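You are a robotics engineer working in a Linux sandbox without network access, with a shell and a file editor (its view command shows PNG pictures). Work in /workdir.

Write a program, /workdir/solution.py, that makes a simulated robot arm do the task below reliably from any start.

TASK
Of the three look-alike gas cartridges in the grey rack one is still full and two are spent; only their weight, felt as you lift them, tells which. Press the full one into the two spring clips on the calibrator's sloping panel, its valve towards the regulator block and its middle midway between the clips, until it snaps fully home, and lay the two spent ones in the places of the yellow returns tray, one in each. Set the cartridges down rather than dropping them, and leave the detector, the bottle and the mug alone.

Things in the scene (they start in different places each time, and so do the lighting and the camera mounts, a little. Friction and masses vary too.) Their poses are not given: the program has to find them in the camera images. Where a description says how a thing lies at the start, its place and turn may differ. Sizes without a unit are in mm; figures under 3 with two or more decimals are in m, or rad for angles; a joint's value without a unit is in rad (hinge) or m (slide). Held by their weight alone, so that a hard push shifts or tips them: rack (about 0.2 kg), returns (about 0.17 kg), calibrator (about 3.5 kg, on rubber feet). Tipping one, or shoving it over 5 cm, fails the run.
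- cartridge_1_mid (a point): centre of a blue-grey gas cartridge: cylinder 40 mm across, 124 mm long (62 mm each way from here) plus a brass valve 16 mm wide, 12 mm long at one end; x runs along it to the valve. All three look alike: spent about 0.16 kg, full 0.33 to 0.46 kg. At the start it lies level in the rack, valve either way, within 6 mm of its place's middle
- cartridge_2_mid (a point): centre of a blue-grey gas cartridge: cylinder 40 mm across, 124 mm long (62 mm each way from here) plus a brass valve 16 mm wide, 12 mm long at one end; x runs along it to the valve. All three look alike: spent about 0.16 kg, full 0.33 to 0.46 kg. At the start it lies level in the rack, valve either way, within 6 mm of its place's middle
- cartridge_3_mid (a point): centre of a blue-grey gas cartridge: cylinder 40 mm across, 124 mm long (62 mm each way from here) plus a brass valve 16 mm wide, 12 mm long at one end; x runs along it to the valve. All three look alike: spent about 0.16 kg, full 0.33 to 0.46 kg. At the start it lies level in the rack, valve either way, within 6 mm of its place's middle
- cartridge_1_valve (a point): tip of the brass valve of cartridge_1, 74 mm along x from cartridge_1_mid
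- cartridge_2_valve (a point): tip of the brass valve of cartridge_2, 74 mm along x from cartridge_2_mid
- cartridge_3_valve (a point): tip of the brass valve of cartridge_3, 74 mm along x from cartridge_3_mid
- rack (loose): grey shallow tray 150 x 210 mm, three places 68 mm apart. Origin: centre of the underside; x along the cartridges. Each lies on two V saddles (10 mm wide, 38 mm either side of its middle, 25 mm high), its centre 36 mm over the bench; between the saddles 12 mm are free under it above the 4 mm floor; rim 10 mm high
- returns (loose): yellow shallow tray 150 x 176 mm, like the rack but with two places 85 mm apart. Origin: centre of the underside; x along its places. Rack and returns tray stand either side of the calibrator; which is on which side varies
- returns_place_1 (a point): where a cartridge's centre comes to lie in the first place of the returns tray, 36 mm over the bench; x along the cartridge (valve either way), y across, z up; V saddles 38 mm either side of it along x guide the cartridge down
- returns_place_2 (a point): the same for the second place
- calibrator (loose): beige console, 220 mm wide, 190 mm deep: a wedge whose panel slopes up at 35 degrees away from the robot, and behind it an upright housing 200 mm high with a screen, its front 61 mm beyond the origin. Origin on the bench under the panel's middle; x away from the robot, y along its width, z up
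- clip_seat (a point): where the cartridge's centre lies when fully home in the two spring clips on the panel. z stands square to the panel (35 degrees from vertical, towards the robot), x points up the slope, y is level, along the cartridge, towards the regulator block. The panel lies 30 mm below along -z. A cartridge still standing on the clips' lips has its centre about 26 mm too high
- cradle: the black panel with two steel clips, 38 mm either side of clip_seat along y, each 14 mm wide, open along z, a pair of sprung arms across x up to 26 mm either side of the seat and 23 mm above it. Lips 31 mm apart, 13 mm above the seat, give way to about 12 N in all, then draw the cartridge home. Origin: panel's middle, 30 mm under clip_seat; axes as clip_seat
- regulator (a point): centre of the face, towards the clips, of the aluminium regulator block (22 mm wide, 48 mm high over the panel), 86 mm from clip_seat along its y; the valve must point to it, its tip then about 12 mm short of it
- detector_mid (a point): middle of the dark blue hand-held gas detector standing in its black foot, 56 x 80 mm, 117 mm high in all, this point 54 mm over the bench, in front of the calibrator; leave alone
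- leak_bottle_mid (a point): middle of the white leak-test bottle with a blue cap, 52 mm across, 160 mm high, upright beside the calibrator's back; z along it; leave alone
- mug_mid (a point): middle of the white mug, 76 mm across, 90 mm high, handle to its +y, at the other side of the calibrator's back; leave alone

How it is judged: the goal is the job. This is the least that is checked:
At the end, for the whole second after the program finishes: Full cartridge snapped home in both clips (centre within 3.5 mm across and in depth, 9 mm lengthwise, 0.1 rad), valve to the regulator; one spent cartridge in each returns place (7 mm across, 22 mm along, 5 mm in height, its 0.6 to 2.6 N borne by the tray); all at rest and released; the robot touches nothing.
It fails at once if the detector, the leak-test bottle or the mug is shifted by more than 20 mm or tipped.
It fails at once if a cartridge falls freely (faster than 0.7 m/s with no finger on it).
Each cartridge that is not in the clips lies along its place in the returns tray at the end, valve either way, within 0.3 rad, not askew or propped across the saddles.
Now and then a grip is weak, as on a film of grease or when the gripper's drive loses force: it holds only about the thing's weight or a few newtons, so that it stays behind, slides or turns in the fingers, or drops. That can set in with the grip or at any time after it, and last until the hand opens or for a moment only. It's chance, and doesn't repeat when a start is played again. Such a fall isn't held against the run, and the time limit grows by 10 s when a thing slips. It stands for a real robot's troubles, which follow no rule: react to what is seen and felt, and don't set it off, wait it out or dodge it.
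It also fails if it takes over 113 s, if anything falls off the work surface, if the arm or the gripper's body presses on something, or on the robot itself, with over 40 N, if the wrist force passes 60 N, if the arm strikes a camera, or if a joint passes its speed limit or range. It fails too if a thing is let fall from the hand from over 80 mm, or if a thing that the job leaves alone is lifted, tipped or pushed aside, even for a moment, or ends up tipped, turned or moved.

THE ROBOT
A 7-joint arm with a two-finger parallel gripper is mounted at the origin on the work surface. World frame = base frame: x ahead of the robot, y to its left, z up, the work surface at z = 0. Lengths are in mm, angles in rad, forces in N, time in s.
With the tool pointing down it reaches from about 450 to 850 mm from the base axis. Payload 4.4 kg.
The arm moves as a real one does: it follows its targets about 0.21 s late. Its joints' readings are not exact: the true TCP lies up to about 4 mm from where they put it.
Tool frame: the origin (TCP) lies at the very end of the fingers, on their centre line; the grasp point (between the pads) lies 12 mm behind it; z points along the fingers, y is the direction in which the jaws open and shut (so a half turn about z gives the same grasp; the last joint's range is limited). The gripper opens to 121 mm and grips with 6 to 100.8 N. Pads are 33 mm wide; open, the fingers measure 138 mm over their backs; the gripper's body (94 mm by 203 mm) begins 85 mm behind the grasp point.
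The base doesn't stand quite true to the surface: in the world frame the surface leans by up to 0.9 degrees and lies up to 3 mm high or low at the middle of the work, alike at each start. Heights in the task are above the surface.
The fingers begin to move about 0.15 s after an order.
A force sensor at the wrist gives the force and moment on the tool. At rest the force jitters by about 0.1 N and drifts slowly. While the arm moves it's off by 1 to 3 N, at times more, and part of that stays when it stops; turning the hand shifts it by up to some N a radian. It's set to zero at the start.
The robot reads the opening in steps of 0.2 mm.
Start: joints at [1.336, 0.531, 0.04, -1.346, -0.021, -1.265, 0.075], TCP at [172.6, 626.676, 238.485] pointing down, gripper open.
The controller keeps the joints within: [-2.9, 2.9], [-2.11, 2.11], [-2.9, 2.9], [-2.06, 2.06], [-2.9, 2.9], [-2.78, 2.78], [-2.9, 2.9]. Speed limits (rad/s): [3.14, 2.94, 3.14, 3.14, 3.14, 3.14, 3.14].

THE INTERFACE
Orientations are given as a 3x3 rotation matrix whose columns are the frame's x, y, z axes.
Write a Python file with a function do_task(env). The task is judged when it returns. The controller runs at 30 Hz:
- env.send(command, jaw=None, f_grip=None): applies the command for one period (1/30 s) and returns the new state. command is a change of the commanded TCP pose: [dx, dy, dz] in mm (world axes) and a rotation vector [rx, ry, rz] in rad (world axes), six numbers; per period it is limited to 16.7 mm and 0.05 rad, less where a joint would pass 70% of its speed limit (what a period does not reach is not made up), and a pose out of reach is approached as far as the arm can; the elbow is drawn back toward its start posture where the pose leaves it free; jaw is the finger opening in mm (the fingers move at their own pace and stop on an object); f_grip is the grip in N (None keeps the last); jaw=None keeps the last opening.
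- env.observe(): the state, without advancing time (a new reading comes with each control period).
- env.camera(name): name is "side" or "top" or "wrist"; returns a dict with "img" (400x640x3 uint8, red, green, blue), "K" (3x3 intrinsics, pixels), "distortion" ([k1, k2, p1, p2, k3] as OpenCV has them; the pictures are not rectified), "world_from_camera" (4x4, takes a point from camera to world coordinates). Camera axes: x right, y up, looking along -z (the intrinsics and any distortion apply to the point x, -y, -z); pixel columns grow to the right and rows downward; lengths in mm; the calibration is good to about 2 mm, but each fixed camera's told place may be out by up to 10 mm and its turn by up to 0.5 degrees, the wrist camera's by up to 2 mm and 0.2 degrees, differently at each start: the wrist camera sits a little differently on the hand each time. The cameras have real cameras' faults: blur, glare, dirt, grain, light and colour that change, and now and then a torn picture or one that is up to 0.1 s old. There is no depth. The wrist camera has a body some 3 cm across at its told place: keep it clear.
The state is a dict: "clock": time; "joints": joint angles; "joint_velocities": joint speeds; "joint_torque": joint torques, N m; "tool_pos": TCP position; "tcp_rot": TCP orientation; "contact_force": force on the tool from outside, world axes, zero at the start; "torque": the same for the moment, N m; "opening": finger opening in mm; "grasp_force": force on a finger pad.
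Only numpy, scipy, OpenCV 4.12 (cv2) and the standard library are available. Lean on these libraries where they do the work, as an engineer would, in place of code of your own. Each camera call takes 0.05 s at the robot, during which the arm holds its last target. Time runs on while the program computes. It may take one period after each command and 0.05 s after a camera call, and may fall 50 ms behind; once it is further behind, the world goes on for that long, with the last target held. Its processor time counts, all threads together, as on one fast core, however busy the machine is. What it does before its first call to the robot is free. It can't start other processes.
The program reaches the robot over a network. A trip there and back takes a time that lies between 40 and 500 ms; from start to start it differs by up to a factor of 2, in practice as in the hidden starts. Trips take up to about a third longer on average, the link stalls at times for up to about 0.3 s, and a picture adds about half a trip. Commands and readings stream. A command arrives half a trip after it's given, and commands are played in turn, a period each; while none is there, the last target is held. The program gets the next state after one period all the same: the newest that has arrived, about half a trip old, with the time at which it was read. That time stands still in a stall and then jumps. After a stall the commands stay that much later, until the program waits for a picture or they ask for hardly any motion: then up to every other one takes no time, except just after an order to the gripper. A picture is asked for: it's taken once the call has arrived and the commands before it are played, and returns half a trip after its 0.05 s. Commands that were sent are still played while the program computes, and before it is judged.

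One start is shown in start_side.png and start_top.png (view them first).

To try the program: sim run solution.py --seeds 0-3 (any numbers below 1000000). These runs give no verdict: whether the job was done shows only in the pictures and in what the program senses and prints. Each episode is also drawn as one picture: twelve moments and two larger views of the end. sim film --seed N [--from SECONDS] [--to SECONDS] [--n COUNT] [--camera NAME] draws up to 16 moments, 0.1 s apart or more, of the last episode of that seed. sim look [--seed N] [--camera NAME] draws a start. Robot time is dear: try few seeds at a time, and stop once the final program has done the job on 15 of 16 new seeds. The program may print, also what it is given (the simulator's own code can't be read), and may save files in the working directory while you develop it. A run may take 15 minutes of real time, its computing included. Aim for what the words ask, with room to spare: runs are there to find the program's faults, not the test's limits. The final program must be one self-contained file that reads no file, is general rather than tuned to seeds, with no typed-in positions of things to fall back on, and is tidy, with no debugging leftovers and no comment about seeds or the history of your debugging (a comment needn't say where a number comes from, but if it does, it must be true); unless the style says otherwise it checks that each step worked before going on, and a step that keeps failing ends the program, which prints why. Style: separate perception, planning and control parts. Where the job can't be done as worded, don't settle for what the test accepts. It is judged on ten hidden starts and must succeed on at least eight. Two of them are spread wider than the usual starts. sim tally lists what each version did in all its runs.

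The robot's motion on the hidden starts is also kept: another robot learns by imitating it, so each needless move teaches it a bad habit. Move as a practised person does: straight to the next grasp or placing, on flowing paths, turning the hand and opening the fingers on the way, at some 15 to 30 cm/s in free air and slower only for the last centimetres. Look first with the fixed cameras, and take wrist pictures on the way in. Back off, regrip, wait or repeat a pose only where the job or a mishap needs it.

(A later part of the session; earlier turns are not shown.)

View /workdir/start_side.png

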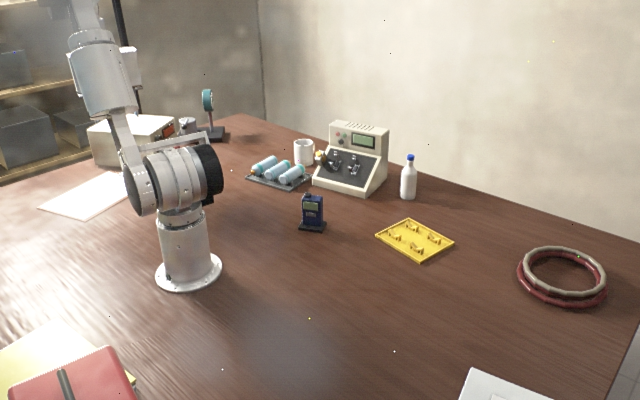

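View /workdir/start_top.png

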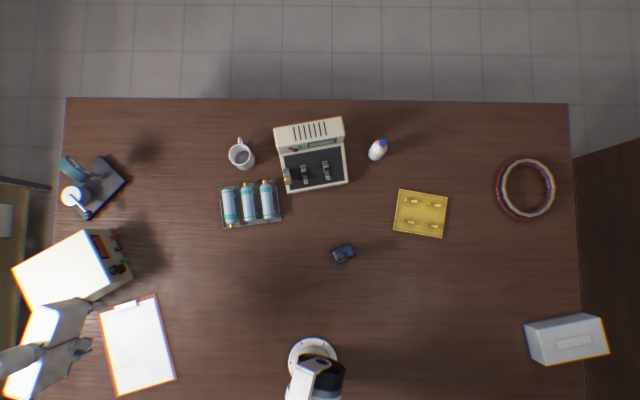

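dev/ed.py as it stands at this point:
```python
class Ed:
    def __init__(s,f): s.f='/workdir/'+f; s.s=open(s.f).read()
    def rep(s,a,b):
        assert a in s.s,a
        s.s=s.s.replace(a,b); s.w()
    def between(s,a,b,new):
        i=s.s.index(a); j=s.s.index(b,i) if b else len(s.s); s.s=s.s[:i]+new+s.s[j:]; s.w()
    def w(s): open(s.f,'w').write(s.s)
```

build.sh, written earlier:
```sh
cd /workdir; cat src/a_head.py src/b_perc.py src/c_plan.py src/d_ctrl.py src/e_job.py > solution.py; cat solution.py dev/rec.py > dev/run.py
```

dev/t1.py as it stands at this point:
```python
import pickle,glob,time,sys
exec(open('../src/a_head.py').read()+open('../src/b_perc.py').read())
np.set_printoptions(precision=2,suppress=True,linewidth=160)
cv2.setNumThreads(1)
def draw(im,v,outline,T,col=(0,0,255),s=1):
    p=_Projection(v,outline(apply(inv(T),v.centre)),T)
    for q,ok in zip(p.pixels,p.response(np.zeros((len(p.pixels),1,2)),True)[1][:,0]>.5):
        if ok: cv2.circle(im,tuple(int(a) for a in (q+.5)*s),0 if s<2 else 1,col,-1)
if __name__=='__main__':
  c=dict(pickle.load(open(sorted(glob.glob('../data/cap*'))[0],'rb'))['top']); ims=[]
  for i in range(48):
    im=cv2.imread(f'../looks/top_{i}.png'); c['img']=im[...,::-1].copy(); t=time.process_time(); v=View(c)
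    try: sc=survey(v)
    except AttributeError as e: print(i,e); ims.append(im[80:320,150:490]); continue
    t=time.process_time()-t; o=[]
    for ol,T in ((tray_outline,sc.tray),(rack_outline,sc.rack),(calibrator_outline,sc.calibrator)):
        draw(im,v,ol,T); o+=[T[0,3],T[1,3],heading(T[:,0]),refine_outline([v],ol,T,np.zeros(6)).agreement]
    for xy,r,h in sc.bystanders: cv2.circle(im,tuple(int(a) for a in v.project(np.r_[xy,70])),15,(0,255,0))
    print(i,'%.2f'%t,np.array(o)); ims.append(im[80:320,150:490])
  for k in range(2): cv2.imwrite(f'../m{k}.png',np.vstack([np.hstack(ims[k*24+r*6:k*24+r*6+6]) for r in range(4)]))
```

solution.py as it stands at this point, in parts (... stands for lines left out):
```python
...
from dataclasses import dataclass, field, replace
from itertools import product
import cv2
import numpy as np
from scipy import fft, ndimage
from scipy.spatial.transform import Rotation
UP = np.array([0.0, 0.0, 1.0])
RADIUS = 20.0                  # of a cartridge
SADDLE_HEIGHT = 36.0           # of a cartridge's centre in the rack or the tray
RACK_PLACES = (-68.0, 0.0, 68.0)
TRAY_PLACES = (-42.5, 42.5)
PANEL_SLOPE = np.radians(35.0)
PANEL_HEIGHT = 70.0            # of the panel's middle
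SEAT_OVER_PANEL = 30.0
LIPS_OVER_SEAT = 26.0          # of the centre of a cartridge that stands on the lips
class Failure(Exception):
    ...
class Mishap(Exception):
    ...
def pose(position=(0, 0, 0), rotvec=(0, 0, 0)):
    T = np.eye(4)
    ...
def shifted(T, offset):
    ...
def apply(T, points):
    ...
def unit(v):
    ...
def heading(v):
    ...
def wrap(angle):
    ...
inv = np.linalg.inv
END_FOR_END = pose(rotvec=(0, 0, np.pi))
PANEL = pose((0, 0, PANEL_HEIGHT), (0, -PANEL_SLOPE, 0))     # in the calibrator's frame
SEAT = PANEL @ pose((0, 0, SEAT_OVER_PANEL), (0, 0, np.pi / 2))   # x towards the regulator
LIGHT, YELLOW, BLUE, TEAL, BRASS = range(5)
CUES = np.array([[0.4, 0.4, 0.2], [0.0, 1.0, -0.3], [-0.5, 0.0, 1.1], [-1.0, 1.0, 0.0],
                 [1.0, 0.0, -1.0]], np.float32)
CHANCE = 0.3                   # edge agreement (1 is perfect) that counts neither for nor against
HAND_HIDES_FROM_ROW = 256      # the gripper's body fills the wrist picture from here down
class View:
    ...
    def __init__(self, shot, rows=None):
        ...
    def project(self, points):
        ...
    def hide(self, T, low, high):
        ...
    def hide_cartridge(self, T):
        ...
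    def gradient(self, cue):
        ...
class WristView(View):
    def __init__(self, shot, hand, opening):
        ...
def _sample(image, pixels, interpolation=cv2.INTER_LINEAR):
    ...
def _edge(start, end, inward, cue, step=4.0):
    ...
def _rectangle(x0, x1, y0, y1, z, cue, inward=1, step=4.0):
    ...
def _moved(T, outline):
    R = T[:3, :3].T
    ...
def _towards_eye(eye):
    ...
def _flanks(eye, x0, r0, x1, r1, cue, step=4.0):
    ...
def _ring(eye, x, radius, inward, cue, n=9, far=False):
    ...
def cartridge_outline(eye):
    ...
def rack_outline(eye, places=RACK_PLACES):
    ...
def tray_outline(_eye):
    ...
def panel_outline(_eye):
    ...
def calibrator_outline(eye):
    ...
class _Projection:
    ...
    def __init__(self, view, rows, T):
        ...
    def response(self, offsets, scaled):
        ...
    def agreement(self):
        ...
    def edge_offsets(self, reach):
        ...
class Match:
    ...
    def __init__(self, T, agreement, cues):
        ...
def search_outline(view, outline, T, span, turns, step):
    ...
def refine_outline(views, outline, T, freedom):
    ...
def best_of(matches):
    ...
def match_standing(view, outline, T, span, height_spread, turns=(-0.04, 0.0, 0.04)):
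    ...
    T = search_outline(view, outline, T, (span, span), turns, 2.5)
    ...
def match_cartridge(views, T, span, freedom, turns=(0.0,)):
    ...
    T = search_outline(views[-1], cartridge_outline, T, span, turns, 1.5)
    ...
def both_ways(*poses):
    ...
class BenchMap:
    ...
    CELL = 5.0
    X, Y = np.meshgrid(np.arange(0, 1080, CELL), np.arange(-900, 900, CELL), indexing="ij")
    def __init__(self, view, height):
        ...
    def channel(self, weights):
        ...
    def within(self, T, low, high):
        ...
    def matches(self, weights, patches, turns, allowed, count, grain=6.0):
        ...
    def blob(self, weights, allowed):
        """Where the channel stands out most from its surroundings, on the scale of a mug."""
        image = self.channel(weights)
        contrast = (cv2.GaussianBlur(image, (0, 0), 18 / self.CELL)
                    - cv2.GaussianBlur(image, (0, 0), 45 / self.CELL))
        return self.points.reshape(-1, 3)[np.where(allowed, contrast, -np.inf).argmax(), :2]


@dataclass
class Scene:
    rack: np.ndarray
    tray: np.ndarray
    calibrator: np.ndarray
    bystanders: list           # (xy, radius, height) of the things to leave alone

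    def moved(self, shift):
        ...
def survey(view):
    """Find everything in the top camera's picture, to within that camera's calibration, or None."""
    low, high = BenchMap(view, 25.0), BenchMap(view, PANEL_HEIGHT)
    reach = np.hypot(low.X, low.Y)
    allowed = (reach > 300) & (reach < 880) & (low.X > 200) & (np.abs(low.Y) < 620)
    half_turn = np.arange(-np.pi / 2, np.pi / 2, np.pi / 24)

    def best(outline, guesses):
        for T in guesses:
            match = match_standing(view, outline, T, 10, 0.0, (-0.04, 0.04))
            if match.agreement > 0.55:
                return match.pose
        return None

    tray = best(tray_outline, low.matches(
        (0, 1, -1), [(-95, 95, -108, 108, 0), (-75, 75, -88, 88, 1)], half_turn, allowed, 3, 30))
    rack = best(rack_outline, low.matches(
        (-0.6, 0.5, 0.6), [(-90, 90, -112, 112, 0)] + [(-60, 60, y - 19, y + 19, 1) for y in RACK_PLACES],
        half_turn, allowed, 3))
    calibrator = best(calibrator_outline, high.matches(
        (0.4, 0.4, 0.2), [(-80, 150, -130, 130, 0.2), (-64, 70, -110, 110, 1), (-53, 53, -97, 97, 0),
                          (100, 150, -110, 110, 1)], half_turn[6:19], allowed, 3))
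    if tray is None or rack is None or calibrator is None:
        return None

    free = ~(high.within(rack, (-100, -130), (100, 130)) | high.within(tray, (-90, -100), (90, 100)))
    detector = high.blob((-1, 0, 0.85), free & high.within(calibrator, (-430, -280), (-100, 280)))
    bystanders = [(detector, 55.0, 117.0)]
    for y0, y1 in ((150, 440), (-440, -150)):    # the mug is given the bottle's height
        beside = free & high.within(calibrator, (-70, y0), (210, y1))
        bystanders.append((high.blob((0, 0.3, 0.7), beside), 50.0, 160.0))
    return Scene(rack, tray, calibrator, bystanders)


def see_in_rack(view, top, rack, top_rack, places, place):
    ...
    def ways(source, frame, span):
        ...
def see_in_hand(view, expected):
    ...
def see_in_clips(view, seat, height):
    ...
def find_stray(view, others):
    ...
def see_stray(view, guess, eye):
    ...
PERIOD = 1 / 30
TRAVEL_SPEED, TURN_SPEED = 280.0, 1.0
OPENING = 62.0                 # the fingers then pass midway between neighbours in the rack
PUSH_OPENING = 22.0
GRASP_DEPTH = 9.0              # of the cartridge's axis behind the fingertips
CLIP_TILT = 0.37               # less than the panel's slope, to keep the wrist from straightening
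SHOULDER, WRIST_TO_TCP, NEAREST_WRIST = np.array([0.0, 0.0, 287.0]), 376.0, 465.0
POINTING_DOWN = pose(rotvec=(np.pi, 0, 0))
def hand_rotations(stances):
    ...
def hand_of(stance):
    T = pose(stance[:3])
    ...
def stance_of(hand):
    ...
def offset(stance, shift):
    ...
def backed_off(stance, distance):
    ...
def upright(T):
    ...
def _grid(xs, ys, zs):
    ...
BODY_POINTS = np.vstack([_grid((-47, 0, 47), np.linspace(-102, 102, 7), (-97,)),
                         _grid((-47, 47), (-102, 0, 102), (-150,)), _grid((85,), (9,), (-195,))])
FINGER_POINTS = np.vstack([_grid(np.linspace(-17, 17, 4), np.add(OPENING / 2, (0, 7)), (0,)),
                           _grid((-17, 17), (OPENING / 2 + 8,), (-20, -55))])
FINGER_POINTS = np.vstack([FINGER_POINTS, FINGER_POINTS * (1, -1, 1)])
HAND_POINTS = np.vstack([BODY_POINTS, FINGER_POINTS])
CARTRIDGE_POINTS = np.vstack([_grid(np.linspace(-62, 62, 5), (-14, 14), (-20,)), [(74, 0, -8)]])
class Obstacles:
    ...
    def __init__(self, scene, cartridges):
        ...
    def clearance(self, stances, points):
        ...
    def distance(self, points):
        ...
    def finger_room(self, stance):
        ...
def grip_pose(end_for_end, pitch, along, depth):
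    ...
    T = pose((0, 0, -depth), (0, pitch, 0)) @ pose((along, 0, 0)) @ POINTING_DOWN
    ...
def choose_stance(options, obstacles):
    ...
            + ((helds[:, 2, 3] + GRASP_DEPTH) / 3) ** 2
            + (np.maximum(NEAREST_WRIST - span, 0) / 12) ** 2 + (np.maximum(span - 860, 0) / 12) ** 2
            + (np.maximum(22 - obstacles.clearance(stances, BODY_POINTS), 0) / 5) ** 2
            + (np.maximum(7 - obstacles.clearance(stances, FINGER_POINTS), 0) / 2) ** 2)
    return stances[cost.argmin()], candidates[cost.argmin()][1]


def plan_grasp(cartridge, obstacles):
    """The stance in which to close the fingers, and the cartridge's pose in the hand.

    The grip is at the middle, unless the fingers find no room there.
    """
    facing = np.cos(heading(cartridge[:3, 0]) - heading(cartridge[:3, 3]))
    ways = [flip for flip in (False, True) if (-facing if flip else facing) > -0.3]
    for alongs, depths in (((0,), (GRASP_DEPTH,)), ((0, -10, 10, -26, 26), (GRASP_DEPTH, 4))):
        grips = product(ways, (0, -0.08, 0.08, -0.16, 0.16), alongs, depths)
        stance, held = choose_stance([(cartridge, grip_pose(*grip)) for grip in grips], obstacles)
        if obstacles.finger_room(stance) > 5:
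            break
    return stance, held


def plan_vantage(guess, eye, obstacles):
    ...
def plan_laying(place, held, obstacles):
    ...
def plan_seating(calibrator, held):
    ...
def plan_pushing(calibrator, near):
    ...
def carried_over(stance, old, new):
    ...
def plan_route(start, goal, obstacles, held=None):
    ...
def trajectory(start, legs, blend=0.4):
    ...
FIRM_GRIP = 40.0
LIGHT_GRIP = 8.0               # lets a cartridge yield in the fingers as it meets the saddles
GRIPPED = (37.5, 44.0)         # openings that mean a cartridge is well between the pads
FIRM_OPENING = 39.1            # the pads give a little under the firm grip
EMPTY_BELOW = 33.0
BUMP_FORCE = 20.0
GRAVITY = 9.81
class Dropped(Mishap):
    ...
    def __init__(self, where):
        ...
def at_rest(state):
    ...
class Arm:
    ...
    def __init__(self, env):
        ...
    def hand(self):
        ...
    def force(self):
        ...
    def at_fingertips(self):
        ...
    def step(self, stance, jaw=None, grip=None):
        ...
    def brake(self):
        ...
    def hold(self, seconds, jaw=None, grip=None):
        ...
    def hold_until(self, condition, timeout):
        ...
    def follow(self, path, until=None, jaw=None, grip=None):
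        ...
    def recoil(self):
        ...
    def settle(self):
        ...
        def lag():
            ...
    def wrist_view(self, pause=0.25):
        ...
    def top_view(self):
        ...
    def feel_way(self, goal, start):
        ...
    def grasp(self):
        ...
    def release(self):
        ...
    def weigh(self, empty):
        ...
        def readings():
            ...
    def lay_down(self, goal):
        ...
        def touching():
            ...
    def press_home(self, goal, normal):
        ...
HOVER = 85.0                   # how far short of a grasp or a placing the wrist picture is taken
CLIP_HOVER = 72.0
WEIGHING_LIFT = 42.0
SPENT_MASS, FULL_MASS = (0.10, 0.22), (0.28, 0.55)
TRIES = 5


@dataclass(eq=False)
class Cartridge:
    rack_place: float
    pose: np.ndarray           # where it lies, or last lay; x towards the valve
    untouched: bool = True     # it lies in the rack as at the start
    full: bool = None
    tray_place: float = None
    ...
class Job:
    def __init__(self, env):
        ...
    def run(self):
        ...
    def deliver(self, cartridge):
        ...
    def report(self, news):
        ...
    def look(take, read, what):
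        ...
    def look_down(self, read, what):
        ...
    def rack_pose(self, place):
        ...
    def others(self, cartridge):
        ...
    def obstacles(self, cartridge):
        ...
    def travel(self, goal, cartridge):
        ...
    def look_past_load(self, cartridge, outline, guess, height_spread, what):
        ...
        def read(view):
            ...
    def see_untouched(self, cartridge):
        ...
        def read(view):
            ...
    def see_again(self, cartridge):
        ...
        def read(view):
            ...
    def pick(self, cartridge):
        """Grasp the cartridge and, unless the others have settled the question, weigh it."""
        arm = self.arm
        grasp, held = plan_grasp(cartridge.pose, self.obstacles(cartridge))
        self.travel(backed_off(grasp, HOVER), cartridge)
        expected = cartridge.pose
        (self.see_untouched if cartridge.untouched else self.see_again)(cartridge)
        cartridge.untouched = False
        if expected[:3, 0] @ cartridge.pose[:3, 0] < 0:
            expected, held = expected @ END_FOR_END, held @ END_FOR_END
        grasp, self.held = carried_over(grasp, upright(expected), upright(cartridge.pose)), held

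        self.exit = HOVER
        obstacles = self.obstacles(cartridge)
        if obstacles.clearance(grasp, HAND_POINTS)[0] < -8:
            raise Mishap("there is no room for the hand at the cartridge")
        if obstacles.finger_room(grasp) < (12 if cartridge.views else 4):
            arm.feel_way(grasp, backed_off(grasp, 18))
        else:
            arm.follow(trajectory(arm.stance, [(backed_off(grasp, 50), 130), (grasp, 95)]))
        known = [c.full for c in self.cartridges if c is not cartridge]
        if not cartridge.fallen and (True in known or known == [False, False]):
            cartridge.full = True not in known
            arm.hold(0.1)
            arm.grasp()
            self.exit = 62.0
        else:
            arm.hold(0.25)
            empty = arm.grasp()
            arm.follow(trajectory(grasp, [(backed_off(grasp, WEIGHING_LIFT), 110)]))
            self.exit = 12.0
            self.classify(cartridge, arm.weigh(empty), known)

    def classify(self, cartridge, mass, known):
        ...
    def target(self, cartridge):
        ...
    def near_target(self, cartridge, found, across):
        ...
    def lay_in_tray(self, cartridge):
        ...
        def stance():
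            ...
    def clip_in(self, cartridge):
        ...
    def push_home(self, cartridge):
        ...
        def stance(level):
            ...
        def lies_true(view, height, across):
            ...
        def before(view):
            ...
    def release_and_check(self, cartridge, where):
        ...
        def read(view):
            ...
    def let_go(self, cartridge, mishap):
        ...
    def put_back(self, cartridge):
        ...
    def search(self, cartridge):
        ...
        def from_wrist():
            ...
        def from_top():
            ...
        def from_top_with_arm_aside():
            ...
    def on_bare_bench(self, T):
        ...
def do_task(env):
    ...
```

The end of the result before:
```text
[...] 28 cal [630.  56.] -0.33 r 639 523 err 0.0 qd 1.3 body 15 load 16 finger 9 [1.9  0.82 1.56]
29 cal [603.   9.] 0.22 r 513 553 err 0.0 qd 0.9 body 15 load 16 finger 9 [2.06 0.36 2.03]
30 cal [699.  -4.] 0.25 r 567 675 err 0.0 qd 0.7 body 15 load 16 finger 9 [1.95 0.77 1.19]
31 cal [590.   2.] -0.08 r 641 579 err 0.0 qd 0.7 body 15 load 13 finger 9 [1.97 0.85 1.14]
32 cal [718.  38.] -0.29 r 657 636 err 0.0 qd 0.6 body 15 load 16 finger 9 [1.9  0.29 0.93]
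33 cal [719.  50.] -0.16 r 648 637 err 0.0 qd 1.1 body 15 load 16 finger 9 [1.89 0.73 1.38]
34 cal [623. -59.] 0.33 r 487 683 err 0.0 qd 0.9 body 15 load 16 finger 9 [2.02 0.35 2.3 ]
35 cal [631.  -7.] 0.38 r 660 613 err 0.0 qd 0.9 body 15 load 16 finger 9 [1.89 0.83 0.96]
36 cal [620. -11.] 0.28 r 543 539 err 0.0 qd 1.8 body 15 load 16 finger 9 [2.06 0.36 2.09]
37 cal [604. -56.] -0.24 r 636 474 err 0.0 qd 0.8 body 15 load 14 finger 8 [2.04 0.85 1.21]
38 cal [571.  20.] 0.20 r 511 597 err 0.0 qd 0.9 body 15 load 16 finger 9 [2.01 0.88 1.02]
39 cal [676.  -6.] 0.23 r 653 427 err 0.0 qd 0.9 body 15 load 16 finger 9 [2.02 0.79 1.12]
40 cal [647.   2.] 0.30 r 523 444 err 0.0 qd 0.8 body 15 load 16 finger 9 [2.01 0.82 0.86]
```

```bash
cd /workdir/dev; python3 - <<'E'
from ed import Ed
e=Ed('src/b_perc.py')
e.between("    def blob(","@dataclass\nclass Scene",'''    def blobs(self, weights, allowed):
        """The mug-sized spot where a channel stands out most, and the runner-up if it comes close."""
        image = self.channel(weights)
        contrast = (cv2.GaussianBlur(image, (0, 0), 18 / self.CELL)
                    - cv2.GaussianBlur(image, (0, 0), 45 / self.CELL)) * allowed
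        spots, needed = [], 0.7 * contrast.max()
        while len(spots) < 2 and contrast.max() > needed:
            spots.append(self.points.reshape(-1, 3)[contrast.argmax(), :2])
            contrast[np.hypot(self.X - spots[-1][0], self.Y - spots[-1][1]) < 70] = 0
        return spots


''')
e.between("    detector = high.blob","    return Scene(rack, tray, cal",'''    in_front = free & high.within(calibrator, (-430, -280), (-100, 280))
    bystanders = [(xy, 55.0, 117.0) for xy in high.blobs((-1, 0, 0.85), in_front)]
    for y0, y1 in ((150, 440), (-440, -150)):    # the mug is given the bottle's height
        beside = free & high.within(calibrator, (-70, y0), (210, y1))
        bystanders += [(xy, 50.0, 160.0) for xy in high.blobs((0, 0.3, 0.7), beside)[:1]]
''')
e=Ed('src/c_plan.py')
e.rep("def plan_grasp(cartridge, obstacles):","def plan_grasp(cartridge, obstacles, stray=False):")
e.rep("unless the fingers find no room there.","unless a stray cartridge leaves the fingers no room there.")
e.rep("if obstacles.finger_room(stance) > 5:","if not stray or obstacles.finger_room(stance) > 5:")
e=Ed('src/e_job.py')
e.rep("plan_grasp(cartridge.pose, self.obstacles(cartridge))","plan_grasp(cartridge.pose, self.obstacles(cartridge), cartridge.fallen)")
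e.rep("        if obstacles.clearance(grasp, HAND_POINTS)[0] < -8:","        if cartridge.fallen and obstacles.clearance(grasp, HAND_POINTS)[0] < -12:")
E
sh ../build.sh; cd ..; awk 'length>108' solution.py; sed -n '/^# CONTROL/,$p' solution.py; wc solution.py
```

```text
        path = trajectory(self.stance, [(offset(goal, 0.5 * (self.stance[2] - goal[2]) * UP), 130), (offset(goal, 4 * UP), 70),
        limits, along = ((7, across, 36), error[0, 0]) if cartridge.full else ((16, across, 18), abs(error[0, 0]))
# CONTROL
# ---------------------------------------------------------------------------------------------

FIRM_GRIP = 40.0
LIGHT_GRIP = 8.0               # lets a cartridge yield in the fingers as it meets the saddles
GRIPPED = (37.5, 44.0)         # openings that mean a cartridge is well between the pads
FIRM_OPENING = 39.1            # the pads give a little under the firm grip
EMPTY_BELOW = 33.0
BUMP_FORCE = 20.0
GRAVITY = 9.81


class Dropped(Mishap):
    """The fingers have lost the cartridge."""

    def __init__(self, where):
        super().__init__("the cartridge slipped out of the fingers")
        self.where = where


def at_rest(state):
    return np.abs(state["joint_velocities"]).max() < 0.03


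class Arm:
    """Streams stances to the robot and watches the wrist force and the fingers."""

    def __init__(self, env):
        self.env = env
        self.state = env.observe()
        self.history = [self.state]
        self.stance = stance_of(self.hand)
        self.velocity = np.zeros(6)
        self.holding = False
        self.hand_in_camera = inv(env.camera("wrist")["world_from_camera"]) @ self.hand

    @property
    def hand(self):
        T = pose(self.state["tool_pos"])
        T[:3, :3] = self.state["tcp_rot"]
        return T

    @property
    def force(self):
        return np.asarray(self.state["contact_force"])

    @property
    def at_fingertips(self):
        """The cartridge has slid to the very end of the pads, so that they close a little more."""
        return self.state["opening"] < FIRM_OPENING - 0.5

    def step(self, stance, jaw=None, grip=None):
        before, after = hand_rotations(np.array([self.stance, stance]))
        turn = cv2.Rodrigues(after @ before.T)[0].ravel()
        self.velocity = stance - self.stance
        self.stance = stance
        self.state = self.env.send(np.concatenate([self.velocity[:3], turn]), jaw, grip)
        if self.state["clock"] > self.history[-1]["clock"]:
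            self.history.append(self.state)
        if self.holding and self.state["opening"] < EMPTY_BELOW:
            self.holding = False
            dropped = Dropped(self.hand[:3, 3])
            self.brake()
            raise dropped

    def brake(self):
        velocity = self.velocity
        for share in np.linspace(1, 0, 9)[1:]:
            self.step(self.stance + share * velocity)

    def hold(self, seconds, jaw=None, grip=None):
        for _ in range(max(1, round(seconds / PERIOD))):
            self.step(self.stance, jaw, grip)

    def hold_until(self, condition, timeout):
        end = self.state["clock"] + timeout
        while not condition():
            if self.state["clock"] > end:
                return False
            self.step(self.stance)
        return True

    def follow(self, path, until=None, jaw=None, grip=None):
        """Play a trajectory. Stops early, and returns True, once until() holds."""
        for stance in path:
            self.step(stance, jaw, grip)
            if until is not None and until():
                return True
            if np.linalg.norm(self.force) > BUMP_FORCE:
                self.recoil()
                raise Mishap("the hand bumped into something")
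        return False

    def recoil(self):
        """Take the target back to just short of where the hand has been stopped."""
        goal = offset(stance_of(self.hand), 3 * unit(self.force))
        for stance in np.linspace(self.stance, goal, 4)[1:]:
            self.step(stance)
        self.hold_until(lambda: np.linalg.norm(self.force) < BUMP_FORCE / 2, 1.0)

    def settle(self):
        """Wait for the arm to arrive. Motion that the controller has cut short is written off."""
        def lag():
            return np.abs((stance_of(self.hand) - self.stance) * (1, 1, 1, 150, 150, 150)).max()
        if not self.hold_until(lambda: lag() < 2.5 and at_rest(self.state), 2.2):
            self.stance = stance_of(self.hand)

    def wrist_view(self, pause=0.25):
        """A wrist picture, taken when the lagging arm has as good as stopped."""
        self.hold(pause)
        for _ in range(2):
            shot = self.env.camera("wrist")
            self.state = self.env.observe()
            hand = shot["world_from_camera"] @ self.hand_in_camera
            if np.linalg.norm(hand[:3, 3] - self.stance[:3]) < 2.5:
                break
            self.settle()
        return WristView(shot, hand, self.state["opening"])

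    def top_view(self):
        return View(self.env.camera("top"))

    def feel_way(self, goal, start):
        """Go on to the stance goal, creeping from the stance start, where the fingers have little room."""
        rest = self.force
        path = trajectory(self.stance, [(start, 80), (goal, 6)])
        if self.follow(path, lambda: np.linalg.norm(self.force - rest) > 5):
            self.recoil()

    def grasp(self):
        """Close on a cartridge. Returns the vertical force read just before the fingers met it."""
        self.hold(PERIOD, jaw=20.0, grip=FIRM_GRIP)
        self.hold_until(lambda: self.state["opening"] < GRIPPED[1], 2.2)
        before = [s for s in self.history[-40:] if s["opening"] > GRIPPED[1] + 3][-6:]
        firm = self.hold_until(lambda: self.state["grasp_force"] > 0.6 * FIRM_GRIP, 0.4)
        if not GRIPPED[0] < self.state["opening"] < GRIPPED[1]:
            raise Mishap("the fingers did not close on a cartridge")
        if not firm:
            raise Mishap("the grip is weak")
        self.holding = True
        return np.mean([s["contact_force"][2] for s in list(filter(at_rest, before)) or before[-2:]])

    def release(self):
        self.holding = False
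        self.hold(PERIOD, jaw=OPENING)

    def weigh(self, empty):
        """Mass of the cartridge in kg, given the vertical force of the empty hand."""
        self.settle()
        first = len(self.history) - 1

        def readings():
            return [s["contact_force"][2] for s in self.history[first:][-6:]]
        self.hold_until(lambda: len(readings()) == 6 and np.ptp(readings()) < 0.7, 1.5)
        return (empty - np.mean(readings())) / GRAVITY

    def lay_down(self, goal):
        """Lower the cartridge to the stance goal, feeling for the saddles. True if they are felt."""
        rest = self.force[2]

        def touching():
            return self.force[2] - rest > (2.8 if self.hand[2, 3] < goal[2] + 7 else 5.5)
        path = trajectory(self.stance, [(offset(goal, 0.5 * (self.stance[2] - goal[2]) * UP), 130), (offset(goal, 4 * UP), 70),
                                        (offset(goal, -13 * UP), 8)])
        near = np.argmax(path[:, 2] < goal[2] + 16)
        return self.follow(path[:near], touching) or self.follow(path[near:], touching, grip=LIGHT_GRIP)

    def press_home(self, goal, normal):
        """Press the cartridge into the clips, goal being the stance for it as seen. True on a snap.

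        The seat is hard and the readings come late, so the press does not feel for the seat
        itself: it ends one lip height below the level at which the lips began to resist.
        """
        rest = self.force @ normal
        top, speed, floor = LIPS_OVER_SEAT + 4, 24.0, 5.0
        path = trajectory(self.stance, [(offset(goal, (top + 11) * normal), 110), (goal, speed)])
        self.follow(path[(path[:, :3] - goal[:3]) @ normal > top])
        level = (self.stance - goal)[:3] @ normal
        heights, forces, yielded = [], [], False
        deadline = self.state["clock"] + 4.0
        while self.state["clock"] < deadline:
            heights.append((self.hand[:3, 3] - goal[:3]) @ normal)
            forces.append(self.force @ normal - rest)
            peak = int(np.argmax(forces))
            drawn_in = yielded and min(forces[peak:]) < 0.5
            if forces[-1] > BUMP_FORCE + 4:
                self.recoil()
                return yielded
            if not yielded and forces[peak] > 5 and forces[-1] < 0.6 * forces[peak]:
                lips = np.interp(forces[peak] / 2, np.maximum.accumulate(forces), heights)
                yielded = lips - heights[-1] > 7
                if yielded:
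                    floor = np.clip(lips - LIPS_OVER_SEAT + 0.8, -6, level)
            weak = self.state["grasp_force"] < FIRM_GRIP / 4 and heights[-1] < LIPS_OVER_SEAT - 2
            if (drawn_in and level == floor) or heights[-1] < floor + 1.2 or (weak and not yielded):
                return drawn_in
            level = max(floor, level - min(speed, 5 + 5 * (level - floor)) * PERIOD)
            self.step(offset(goal, level * normal))
        return False


# ---------------------------------------------------------------------------------------------
# THE JOB
# ---------------------------------------------------------------------------------------------

HOVER = 85.0                   # how far short of a grasp or a placing the wrist picture is taken
CLIP_HOVER = 72.0
WEIGHING_LIFT = 42.0
SPENT_MASS, FULL_MASS = (0.10, 0.22), (0.28, 0.55)
TRIES = 5


@dataclass(eq=False)
class Cartridge:
    rack_place: float
    pose: np.ndarray           # where it lies, or last lay; x towards the valve
    untouched: bool = True     # it lies in the rack as at the start
    full: bool = None
    tray_place: float = None
    lost: bool = False         # it has to be searched for
    fallen: bool = False       # then it is weighed again, to be sure which one it is
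    doubts: int = 0            # weighings that fitted neither kind
    views: list = field(default_factory=list)      # pictures of it where it lies as a stray


class Job:
    def __init__(self, env):
        self.arm = Arm(env)
        self.top, self.top_scene = self.look(self.arm.top_view, survey, "the bench")
        self.scene = replace(self.top_scene)
        self.top_error = None      # of the top camera, known after the first wrist picture
        self.cartridges = [Cartridge(y, self.rack_pose(y)) for y in RACK_PLACES]
        self.held = None           # pose in the hand of the cartridge being carried
        self.exit = 0.0            # how far the hand must back out before it may travel

    def run(self):
        """Start with the cartridge nearest the tray, so that none is carried over the others."""
        for cartridge in sorted(self.cartridges,
                                key=lambda c: np.linalg.norm(c.pose[:3, 3] - self.scene.tray[:3, 3])):
            self.deliver(cartridge)
        self.arm.follow(trajectory(self.arm.stance, [(backed_off(self.arm.stance, HOVER), 180)]))
        self.arm.settle()

    def deliver(self, cartridge):
        for _ in range(TRIES):
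            try:
                if cartridge.lost:
                    self.search(cartridge)
                    if self.near_target(cartridge, cartridge.pose, across=13 if cartridge.full else 6):
                        if cartridge.full:
                            self.push_home(cartridge)
                        return
                self.pick(cartridge)
                (self.clip_in if cartridge.full else self.lay_in_tray)(cartridge)
                return
            except Mishap as mishap:
                reason = str(mishap)
                self.report(reason)
                self.let_go(cartridge, mishap)
        raise Failure(f"a cartridge could not be delivered in {TRIES} tries: {reason}")

    def report(self, news):
        print(f"{self.arm.state['clock']:.1f} s: {news}")

    # -- looking and moving ---------------------------------------------------------------------

    @staticmethod
    def look(take, read, what):
        """A view and what read() makes of it; as pictures may be faulty, up to three are taken."""
        for _ in range(3):
            view = take()
            result = read(view)
            if result is not None:
                return view, result
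        raise Mishap(f"the pictures do not show {what}")

    def look_down(self, read, what):
        """Like look(), with the wrist camera; it tries from higher up if glare spoils the view."""
        try:
            return self.look(self.arm.wrist_view, read, what)[1]
        except Mishap:
            self.arm.follow(trajectory(self.arm.stance, [(offset(self.arm.stance, 70 * UP), 150)]))
            return self.look(self.arm.wrist_view, read, what)[1]

    def rack_pose(self, place):
        return self.scene.rack @ pose((0, place, SADDLE_HEIGHT))

    def others(self, cartridge):
        return [c.pose for c in self.cartridges if c is not cartridge]

    def obstacles(self, cartridge):
        return Obstacles(self.scene, self.others(cartridge))

    def travel(self, goal, cartridge):
        """Back out of the last grasp or placing and go on to the stance goal in one flowing move."""
        arm = self.arm
        clear = backed_off(arm.stance, self.exit)
        route = plan_route(clear, goal, self.obstacles(cartridge), self.held if arm.holding else None)
        legs = [(clear, 190)] + [(stance, TRAVEL_SPEED) for stance in route]
        self.exit = 0.0
        arm.follow(trajectory(arm.stance, legs, blend=0.6), jaw=None if arm.holding else OPENING)

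    def look_past_load(self, cartridge, outline, guess, height_spread, what):
        """One picture gives the held cartridge's pose in the hand and the pose of its target."""
        if self.arm.at_fingertips:
            self.held = shifted(self.held, (0, 0, -self.held[2, 3]))

        def read(view):
            load = see_in_hand(view, self.held)
            held = load.pose if load.evidence > 0 else self.held
            for T in [view.hand @ held] + self.others(cartridge):
                view.hide_cartridge(T)
            match = match_standing(view, outline, guess, 20, height_spread)
            return (held, match.pose) if match.good else None
        self.held, found = self.look_down(read, what)
        return found

    # -- picking --------------------------------------------------------------------------------

    def see_untouched(self, cartridge):
        waiting = [c for c in self.cartridges if c.untouched]

        def read(view):
            return see_in_rack(view, self.top, self.scene.rack, self.top_scene.rack,
                               [c.rack_place for c in waiting], cartridge.rack_place)
        rack, found = self.look_down(read, "the rack")
        if self.top_error is None:
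            self.top_error = (self.scene.rack[:3, 3] - rack[:3, 3]) * (1, 1, 0)
            self.scene = self.scene.moved(-self.top_error)
        self.scene.rack = rack
        self.scene.tray = shifted(self.scene.tray, (rack[2, 3] - self.scene.tray[2, 3]) * UP)
        for each in waiting:
            each.pose = self.rack_pose(each.rack_place)
        cartridge.pose = found

    def see_again(self, cartridge):
        """Measure a cartridge that has been handled before, where it is believed to lie."""
        freedom = (10, 10, 6, 0, 0.08, 0.1) if cartridge.views else (10, 5, 0, 0, 0, 0.03)

        def read(view):
            match = match_cartridge(cartridge.views + [view], cartridge.pose, (12, 7.5), freedom)
            return match.pose if match.evidence > 3 and match.bands > 2 else None
        cartridge.lost = True
        _, cartridge.pose = self.look(self.arm.wrist_view, read, "the cartridge")
        cartridge.lost = False

    def pick(self, cartridge):
        """Grasp the cartridge and, unless the others have settled the question, weigh it."""
        arm = self.arm
        grasp, held = plan_grasp(cartridge.pose, self.obstacles(cartridge), cartridge.fallen)
        self.travel(backed_off(grasp, HOVER), cartridge)
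        expected = cartridge.pose
        (self.see_untouched if cartridge.untouched else self.see_again)(cartridge)
        cartridge.untouched = False
        if expected[:3, 0] @ cartridge.pose[:3, 0] < 0:
            expected, held = expected @ END_FOR_END, held @ END_FOR_END
        grasp, self.held = carried_over(grasp, upright(expected), upright(cartridge.pose)), held

        self.exit = HOVER
        obstacles = self.obstacles(cartridge)
        if cartridge.fallen and obstacles.clearance(grasp, HAND_POINTS)[0] < -12:
            raise Mishap("there is no room for the hand at the cartridge")
        if obstacles.finger_room(grasp) < (12 if cartridge.views else 4):
            arm.feel_way(grasp, backed_off(grasp, 18))
        else:
            arm.follow(trajectory(arm.stance, [(backed_off(grasp, 50), 130), (grasp, 95)]))
        known = [c.full for c in self.cartridges if c is not cartridge]
        if not cartridge.fallen and (True in known or known == [False, False]):
            cartridge.full = True not in known
            arm.hold(0.1)
            arm.grasp()
            self.exit = 62.0
        else:
            arm.hold(0.25)
            empty = arm.grasp()
            arm.follow(trajectory(grasp, [(backed_off(grasp, WEIGHING_LIFT), 110)]))
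            self.exit = 12.0
            self.classify(cartridge, arm.weigh(empty), known)

    def classify(self, cartridge, mass, known):
        self.report(f"weighed {mass:.2f} kg")
        full = bool(mass > (SPENT_MASS[1] + FULL_MASS[0]) / 2)
        low, high = FULL_MASS if full else SPENT_MASS
        if not low < mass < high and cartridge.doubts < 2:
            cartridge.doubts += 1
            raise Mishap("the weight fits neither a full nor a spent cartridge")
        if (full and True in known) or (not full and known == [False, False]):
            raise Failure("the weights do not show one full and two spent cartridges")
        cartridge.full = full

    # -- placing --------------------------------------------------------------------------------

    def target(self, cartridge):
        if cartridge.full:
            return self.scene.calibrator @ SEAT
        return self.scene.tray @ pose((0, cartridge.tray_place, SADDLE_HEIGHT))

    def near_target(self, cartridge, found, across):
        """Whether it lies along its target. Its height, which pictures tell poorly, counts little."""
        if not cartridge.full and cartridge.tray_place is None:
            return False
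        error = inv(self.target(cartridge)) @ found
        limits, along = ((7, across, 36), error[0, 0]) if cartridge.full else ((16, across, 18), abs(error[0, 0]))
        return bool(np.all(np.abs(error[:3, 3]) < limits) and along > np.cos(0.13))

    def lay_in_tray(self, cartridge):
        if cartridge.tray_place is None:
            free = [y for y in TRAY_PLACES if all(c.tray_place != y for c in self.cartridges)]
            cartridge.tray_place = max(free, key=lambda y: abs(apply(self.scene.tray, (0, y, 0))[1]))

        def stance():
            return plan_laying(self.target(cartridge), self.held, self.obstacles(cartridge))
        self.travel(offset(stance(), HOVER * UP), cartridge)
        self.scene.tray = self.look_past_load(cartridge, tray_outline, self.scene.tray, 0.0,
                                              "the returns tray")
        self.arm.lay_down(stance())
        self.release_and_check(cartridge, "in its place in the tray")

    def clip_in(self, cartridge):
        for _ in range(2):         # a second time if the valve turns out to be at the other end
            normal = self.target(cartridge)[:3, 2]
            self.travel(offset(plan_seating(self.scene.calibrator, self.held), CLIP_HOVER * normal),
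                        cartridge)
            self.scene.calibrator = self.look_past_load(cartridge, panel_outline, self.scene.calibrator,
                                                        5.0, "the panel")
            goal = plan_seating(self.scene.calibrator, self.held)
            if abs(goal[3] - self.arm.stance[3]) < 1:
                break
        if abs(self.held[2, 0]) > 0.28 or abs(self.held[0, 3]) > 12:
            raise Mishap("the cartridge has shifted too far in the fingers to go into the clips")
        cartridge.lost = True
        if self.arm.press_home(goal, self.target(cartridge)[:3, 2]):
            self.release_and_check(cartridge, "home in the clips")
        else:
            self.report("no snap was felt")
            self.arm.release()
            self.arm.hold(0.2)
            self.exit = 45.0
            self.push_home(cartridge)

    def push_home(self, cartridge):
        """Push a cartridge that stands on the lips home with the fingertips, which needs no grip.

        If the fingertips get down to a seated cartridge's back and it is still there, it is home.
        """
        arm = self.arm

        def stance(level):
            return offset(plan_pushing(self.scene.calibrator, arm.stance),
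                          level * self.target(cartridge)[:3, 2])

        def lies_true(view, height, across):
            found = see_in_clips(view, self.target(cartridge), height)
            return found if found is not None and self.near_target(cartridge, found, across) else None

        def before(view):
            match = match_standing(view, panel_outline, self.scene.calibrator, 15, 3.0)
            if match.good:
                self.scene.calibrator = match.pose
            return lies_true(view, LIPS_OVER_SEAT - 6, across=13)

        cartridge.lost = True
        self.travel(stance(LIPS_OVER_SEAT + 12), cartridge)
        arm.hold(0.1, jaw=PUSH_OPENING, grip=FIRM_GRIP)
        self.look(arm.wrist_view, before, "the cartridge on the clips' lips")
        self.exit = 20.0
        arm.follow(trajectory(arm.stance, [(stance(LIPS_OVER_SEAT), 40), (stance(3.0), 18)]))
        _, cartridge.pose = self.look(arm.wrist_view, lambda view: lies_true(view, 0.0, across=4),
                                      "the cartridge home in the clips")
        cartridge.lost = False

    def release_and_check(self, cartridge, where):
        """Open the fingers and, while they open, see that the cartridge lies where it was felt to."""
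        def read(view):
            match = see_in_hand(view, self.held)
            found = upright(view.hand @ match.pose)
            in_place = self.near_target(cartridge, found, across=4.5 if cartridge.full else 6)
            return found if in_place and (match.good or match.bands > 1) else None

        self.arm.release()
        self.exit, cartridge.lost = 55.0, True
        _, cartridge.pose = self.look(self.arm.wrist_view, read, f"the cartridge {where}")
        cartridge.lost = False

    # -- mishaps --------------------------------------------------------------------------------

    def let_go(self, cartridge, mishap):
        """Bring the hand to an open, empty state from which the cartridge can be tried again."""
        arm = self.arm
        if arm.holding and not cartridge.lost:
            try:
                self.put_back(cartridge)
            except Dropped as dropped:
                mishap = dropped
        if isinstance(mishap, Dropped):
            away = mishap.where - cartridge.pose[:3, 3]
            if cartridge.views or np.hypot(*away[:2]) > 15 or away[2] > 45:
                cartridge.lost = cartridge.fallen = True
            self.exit = max(0.0, 60 - (arm.stance[2] - cartridge.pose[2, 3]))
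        arm.release()
        arm.hold_until(lambda: arm.state["opening"] > GRIPPED[1] + 5, 1.0)

    def put_back(self, cartridge):
        """Lay the held cartridge in its place in the rack."""
        goal = plan_laying(self.rack_pose(cartridge.rack_place), self.held, self.obstacles(cartridge))
        if np.linalg.norm((goal - self.arm.stance)[:2]) > 20:
            self.travel(offset(goal, HOVER * UP), cartridge)
        self.arm.settle()
        cartridge.pose, cartridge.views = upright(hand_of(goal) @ self.held), []
        self.arm.lay_down(goal)
        self.exit = HOVER

    def search(self, cartridge):
        """Find a fallen cartridge: under the hand, else from above, else with the arm aside."""
        arm = self.arm
        others = self.others(cartridge)

        def from_wrist():
            view = arm.wrist_view()
            return find_stray(view, others), view.centre

        def from_top():
            view = arm.top_view()
            guess = find_stray(view, [shifted(T, self.top_error) for T in others])
            return None if guess is None else shifted(guess, -self.top_error), view.centre

        def from_top_with_arm_aside():
            bearing = -0.9 if arm.stance[1] > 0 else 0.9
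            self.travel(np.array([500 * np.cos(bearing), 500 * np.sin(bearing), 220, bearing, 0, 0]),
                        cartridge)
            arm.settle()
            return from_top()

        for attempt in (from_wrist, from_top, from_top_with_arm_aside):
            guess, eye = attempt()
            if guess is not None:
                break
        else:
            raise Mishap("the fallen cartridge is nowhere to be seen")
        self.travel(plan_vantage(guess, eye, self.obstacles(cartridge)), cartridge)
        view = arm.wrist_view()
        found = see_stray(view, guess, eye)
        if found is None:
            raise Mishap("the fallen cartridge is not where it seemed to be")
        cartridge.pose, cartridge.views, cartridge.lost = upright(found), [view], False
        if self.on_bare_bench(found):
            level = pose((*found[:2, 3], self.scene.rack[2, 3] + RADIUS), (0, 0, heading(found[:3, 0])))
            cartridge.pose = refine_outline([view], cartridge_outline, level, (10, 10, 0, 0, 0, 0.05)).pose
            cartridge.views = []

    def on_bare_bench(self, T):
        axis = apply(T, np.outer((-60, 0, 72), (1, 0, 0)))
        footprints = ((self.scene.rack, (0, 0), (75, 105)), (self.scene.tray, (0, 0), (75, 88)),
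                      (self.scene.calibrator, (34, 0), (95, 110)))
        return not any(np.all(np.abs(apply(inv(frame), axis)[:, :2] - centre) < half, 1).any()
                       for frame, centre, half in footprints)


def do_task(env):
    try:
        Job(env).run()
        print("Done: the full cartridge is in the clips and the spent ones are in the tray.")
    except (Failure, Mishap) as trouble:
        print(f"Stopped: {trouble}.")
 1302  7169 60137 solution.py
```

```bash
cd /workdir/dev; python3 - <<'E'
from ed import Ed
e=Ed('src/d_ctrl.py')
e.between("    @property\n    def at_fingertips","    def step",'''    @property
    def grip_is_weak(self):
        return self.state["grasp_force"] < FIRM_GRIP / 2

    @property
    def overhang(self):
        """How far beyond the fingertips the cartridge's axis has slid; None while it is well inside.

        Once the axis passes the ends of the pads, these close on a chord of the cylinder.
        """
        lost_width = FIRM_OPENING - self.state["opening"]
        if lost_width < 0.5:
            return None
        return np.sqrt(RADIUS ** 2 - (RADIUS - lost_width / 2) ** 2) - PAD_END

''')
e.rep("EMPTY_BELOW = 33.0\n","EMPTY_BELOW = 33.0\nPAD_END = 3.0                  # the pads' flat faces end about this far short of the fingertips\n")
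e.between("        self.hold(PERIOD, jaw=20.0","    def release",'''        for _ in range(3):
            self.hold(PERIOD, jaw=20.0, grip=FIRM_GRIP)
            self.hold_until(lambda: self.state["opening"] < GRIPPED[1], 2.2)
            before = [s for s in self.history[-40:] if s["opening"] > GRIPPED[1] + 3][-6:]
            firm = self.hold_until(lambda: not self.grip_is_weak, 0.4)
            if not GRIPPED[0] < self.state["opening"] < GRIPPED[1]:
                raise Missed("the fingers did not close well on the cartridge")
            if firm:
                self.holding = True
                return np.mean([s["contact_force"][2] for s in list(filter(at_rest, before)) or before[-2:]])
            self.release(wait=True)
        raise Mishap("the grip stays weak")

''')
e.rep('''    def release(self):
        self.holding = False
        self.hold(PERIOD, jaw=OPENING)
''','''    def release(self, wait=False):
        self.holding = False
        self.hold(PERIOD, jaw=OPENING)
        if wait:
            self.hold_until(lambda: self.state["opening"] > GRIPPED[1] + 5, 1.5)
''')
e.rep("def at_rest",'''class Missed(Mishap):
    """The fingers closed too high on the cartridge, or on something else."""


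def at_rest''')
e.rep("""        path = trajectory(self.stance, [(offset(goal, 0.5 * (self.stance[2] - goal[2]) * UP), 130), (offset(goal, 4 * UP), 70),
                                        (offset(goal, -13 * UP), 8)])
""","""        legs = (((self.stance[2] - goal[2]) / 2, 150), (4, 75), (-13, 8))
        path = trajectory(self.stance, [(offset(goal, height * UP), speed) for height, speed in legs])
""")
e.rep("""self.state["grasp_force"] < FIRM_GRIP / 4 and""","self.grip_is_weak and")
e=Ed('src/e_job.py')
e.rep("""        if self.arm.at_fingertips:
            self.held = shifted(self.held, (0, 0, -self.held[2, 3]))
""","        self.allow_for_sliding()\n")
e.rep("    def look_past_load",'''    def allow_for_sliding(self):
        if self.arm.overhang is not None:
            self.held = shifted(self.held, (0, 0, self.arm.overhang - self.held[2, 3]))

    def look_past_load''')
e.rep('''place in the rack."""
        goal''','''place in the rack."""
        self.allow_for_sliding()
        goal''')
e.rep("    doubts: int","    deeper: float = 0.0        # how much lower to grip a stray whose height was misjudged\n    doubts: int")
e.between("    def pick(self","    def classify",'''    def reach_for(self, cartridge):
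        """Bring the open fingers round the cartridge, taking a wrist picture on the way in."""
        arm = self.arm
        grasp, held = plan_grasp(cartridge.pose, self.obstacles(cartridge), cartridge.fallen)
        self.travel(backed_off(grasp, HOVER), cartridge)
        expected = cartridge.pose
        (self.see_untouched if cartridge.untouched else self.see_again)(cartridge)
        cartridge.untouched = False
        if expected[:3, 0] @ cartridge.pose[:3, 0] < 0:
            expected, held = expected @ END_FOR_END, held @ END_FOR_END
        grasp, self.held = carried_over(grasp, upright(expected), upright(cartridge.pose)), held

        obstacles = self.obstacles(cartridge)
        if cartridge.fallen and obstacles.clearance(grasp, HAND_POINTS)[0] < -12:
            raise Mishap("there is no room for the hand at the cartridge")
        self.exit = HOVER
        if cartridge.deeper or obstacles.finger_room(grasp) < (12 if cartridge.views else 4):
            arm.feel_way(backed_off(grasp, -cartridge.deeper), backed_off(grasp, 18 - cartridge.deeper))
        else:
            arm.follow(trajectory(arm.stance, [(backed_off(grasp, 50), 150), (grasp, 110)]))

    def pick(self, cartridge):
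        """Grasp the cartridge and, unless the others have settled the question, weigh it."""
        arm = self.arm
        self.reach_for(cartridge)
        known = [c.full for c in self.cartridges if c is not cartridge]
        settled = not cartridge.fallen and (True in known or known == [False, False])
        arm.hold(0.1 if settled else 0.3)
        empty = arm.grasp()
        cartridge.deeper = 0.0
        if settled:
            cartridge.full, self.exit = True not in known, 62.0
            return
        arm.follow(trajectory(arm.stance, [(backed_off(arm.stance, WEIGHING_LIFT), 110)]))
        self.exit = 12.0
        mass = arm.weigh(empty)
        if arm.grip_is_weak or (arm.overhang or 0) > 2:
            raise Mishap("the grip has given way")
        self.classify(cartridge, mass, known)

''')
e.rep("""        limits, along = ((7, across, 36), error[0, 0]) if cartridge.full else ((16, across, 18), abs(error[0, 0]))
""","""        limits = (7, across, 36) if cartridge.full else (16, across, 18)
        along = error[0, 0] if cartridge.full else abs(error[0, 0])
""")
e.rep("        self.arm.lay_down(stance())\n","        if not self.arm.lay_down(stance()):\n            self.report(\"the saddles were not felt\")\n")
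e.rep("""        arm.release()
        arm.hold_until(lambda: arm.state["opening"] > GRIPPED[1] + 5, 1.0)
""","""        elif isinstance(mishap, Missed):
            cartridge.deeper = min(cartridge.deeper + 7, 14)
        arm.release(wait=True)
""")
e.rep("TRIES = 5","TRIES = 6")
E
sh ../build.sh; cd ..; awk 'length>110' solution.py; sim run solution.py --seeds 100-107 | tee final1.txt
```

```text
seed 100: ran (41.63 s, 0.32 s of it while the program computed)
  peaks (forces smoothed over 0.04 s; joint_speed as a share of its limit): {'wrist_N': 16.46, 'joint_speed': 0.22}
  printed:
    7.6 s: weighed 0.18 kg
    20.7 s: weighed 0.36 kg
    Done: the full cartridge is in the clips and the spent ones are in the tray.
seed 101: ran (42.62 s, 0.27 s of it while the program computed)
  peaks (forces smoothed over 0.04 s; joint_speed as a share of its limit): {'wrist_N': 16.52, 'joint_speed': 0.2}
  printed:
    8.7 s: weighed 0.18 kg
    22.2 s: weighed 0.45 kg
    Done: the full cartridge is in the clips and the spent ones are in the tray.
seed 102: ran (44.2 s, 0.45 s of it while the program computed)
  peaks (forces smoothed over 0.04 s; joint_speed as a share of its limit): {'wrist_N': 17.06, 'joint_speed': 0.42}
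  printed:
    9.8 s: weighed 0.16 kg
    23.5 s: weighed 0.40 kg
    Done: the full cartridge is in the clips and the spent ones are in the tray.
seed 103: ran (41.85 s, 0.33 s of it while the program computed)
  peaks (forces smoothed over 0.04 s; joint_speed as a share of its limit): {'wrist_N': 16.44, 'joint_speed': 0.5}
  printed:
    7.4 s: weighed 0.17 kg
    20.9 s: weighed 0.17 kg
    Done: the full cartridge is in the clips and the spent ones are in the tray.
seed 104: ran (40.66 s, 0.12 s of it while the program computed)
  peaks (forces smoothed over 0.04 s; joint_speed as a share of its limit): {'wrist_N': 18.36, 'joint_speed': 0.4}
  printed:
    6.8 s: weighed 0.14 kg
    19.9 s: weighed 0.43 kg
    Done: the full cartridge is in the clips and the spent ones are in the tray.
seed 105: ran (48.75 s, 0.24 s of it while the program computed)
  peaks (forces smoothed over 0.04 s; joint_speed as a share of its limit): {'wrist_N': 15.33, 'joint_speed': 0.39}
  printed:
    8.4 s: weighed 0.19 kg
    22.1 s: weighed 0.17 kg
    34.8 s: the cartridge slipped out of the fingers
    Done: the full cartridge is in the clips and the spent ones are in the tray.
seed 106: ran (40.03 s, 0.38 s of it while the program computed)
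  peaks (forces smoothed over 0.04 s; joint_speed as a share of its limit): {'wrist_N': 15.8, 'joint_speed': 0.42}
  printed:
    7.4 s: weighed 0.19 kg
    20.1 s: weighed 0.18 kg
    Done: the full cartridge is in the clips and the spent ones are in the tray.
seed 107: ran (41.39 s, 0.33 s of it while the program computed)
  peaks (forces smoothed over 0.04 s; joint_speed as a share of its limit): {'wrist_N': 15.98, 'joint_speed': 0.25}
  printed:
    8.7 s: weighed 0.20 kg
    21.3 s: weighed 0.39 kg
    Done: the full cartridge is in the clips and the spent ones are in the tray.
seed 100 drawn, picture: /workdir/pics/film_37_100.png
seed 101 drawn, picture: /workdir/pics/film_37_101.png
seed 102 drawn, picture: /workdir/pics/film_37_102.png
seed 103 drawn, picture: /workdir/pics/film_37_103.png
seed 104 drawn, picture: /workdir/pics/film_37_104.png
seed 105 drawn, picture: /workdir/pics/film_37_105.png
seed 106 drawn, picture: /workdir/pics/film_37_106.png
seed 107 drawn, picture: /workdir/pics/film_37_107.png
8 run
```

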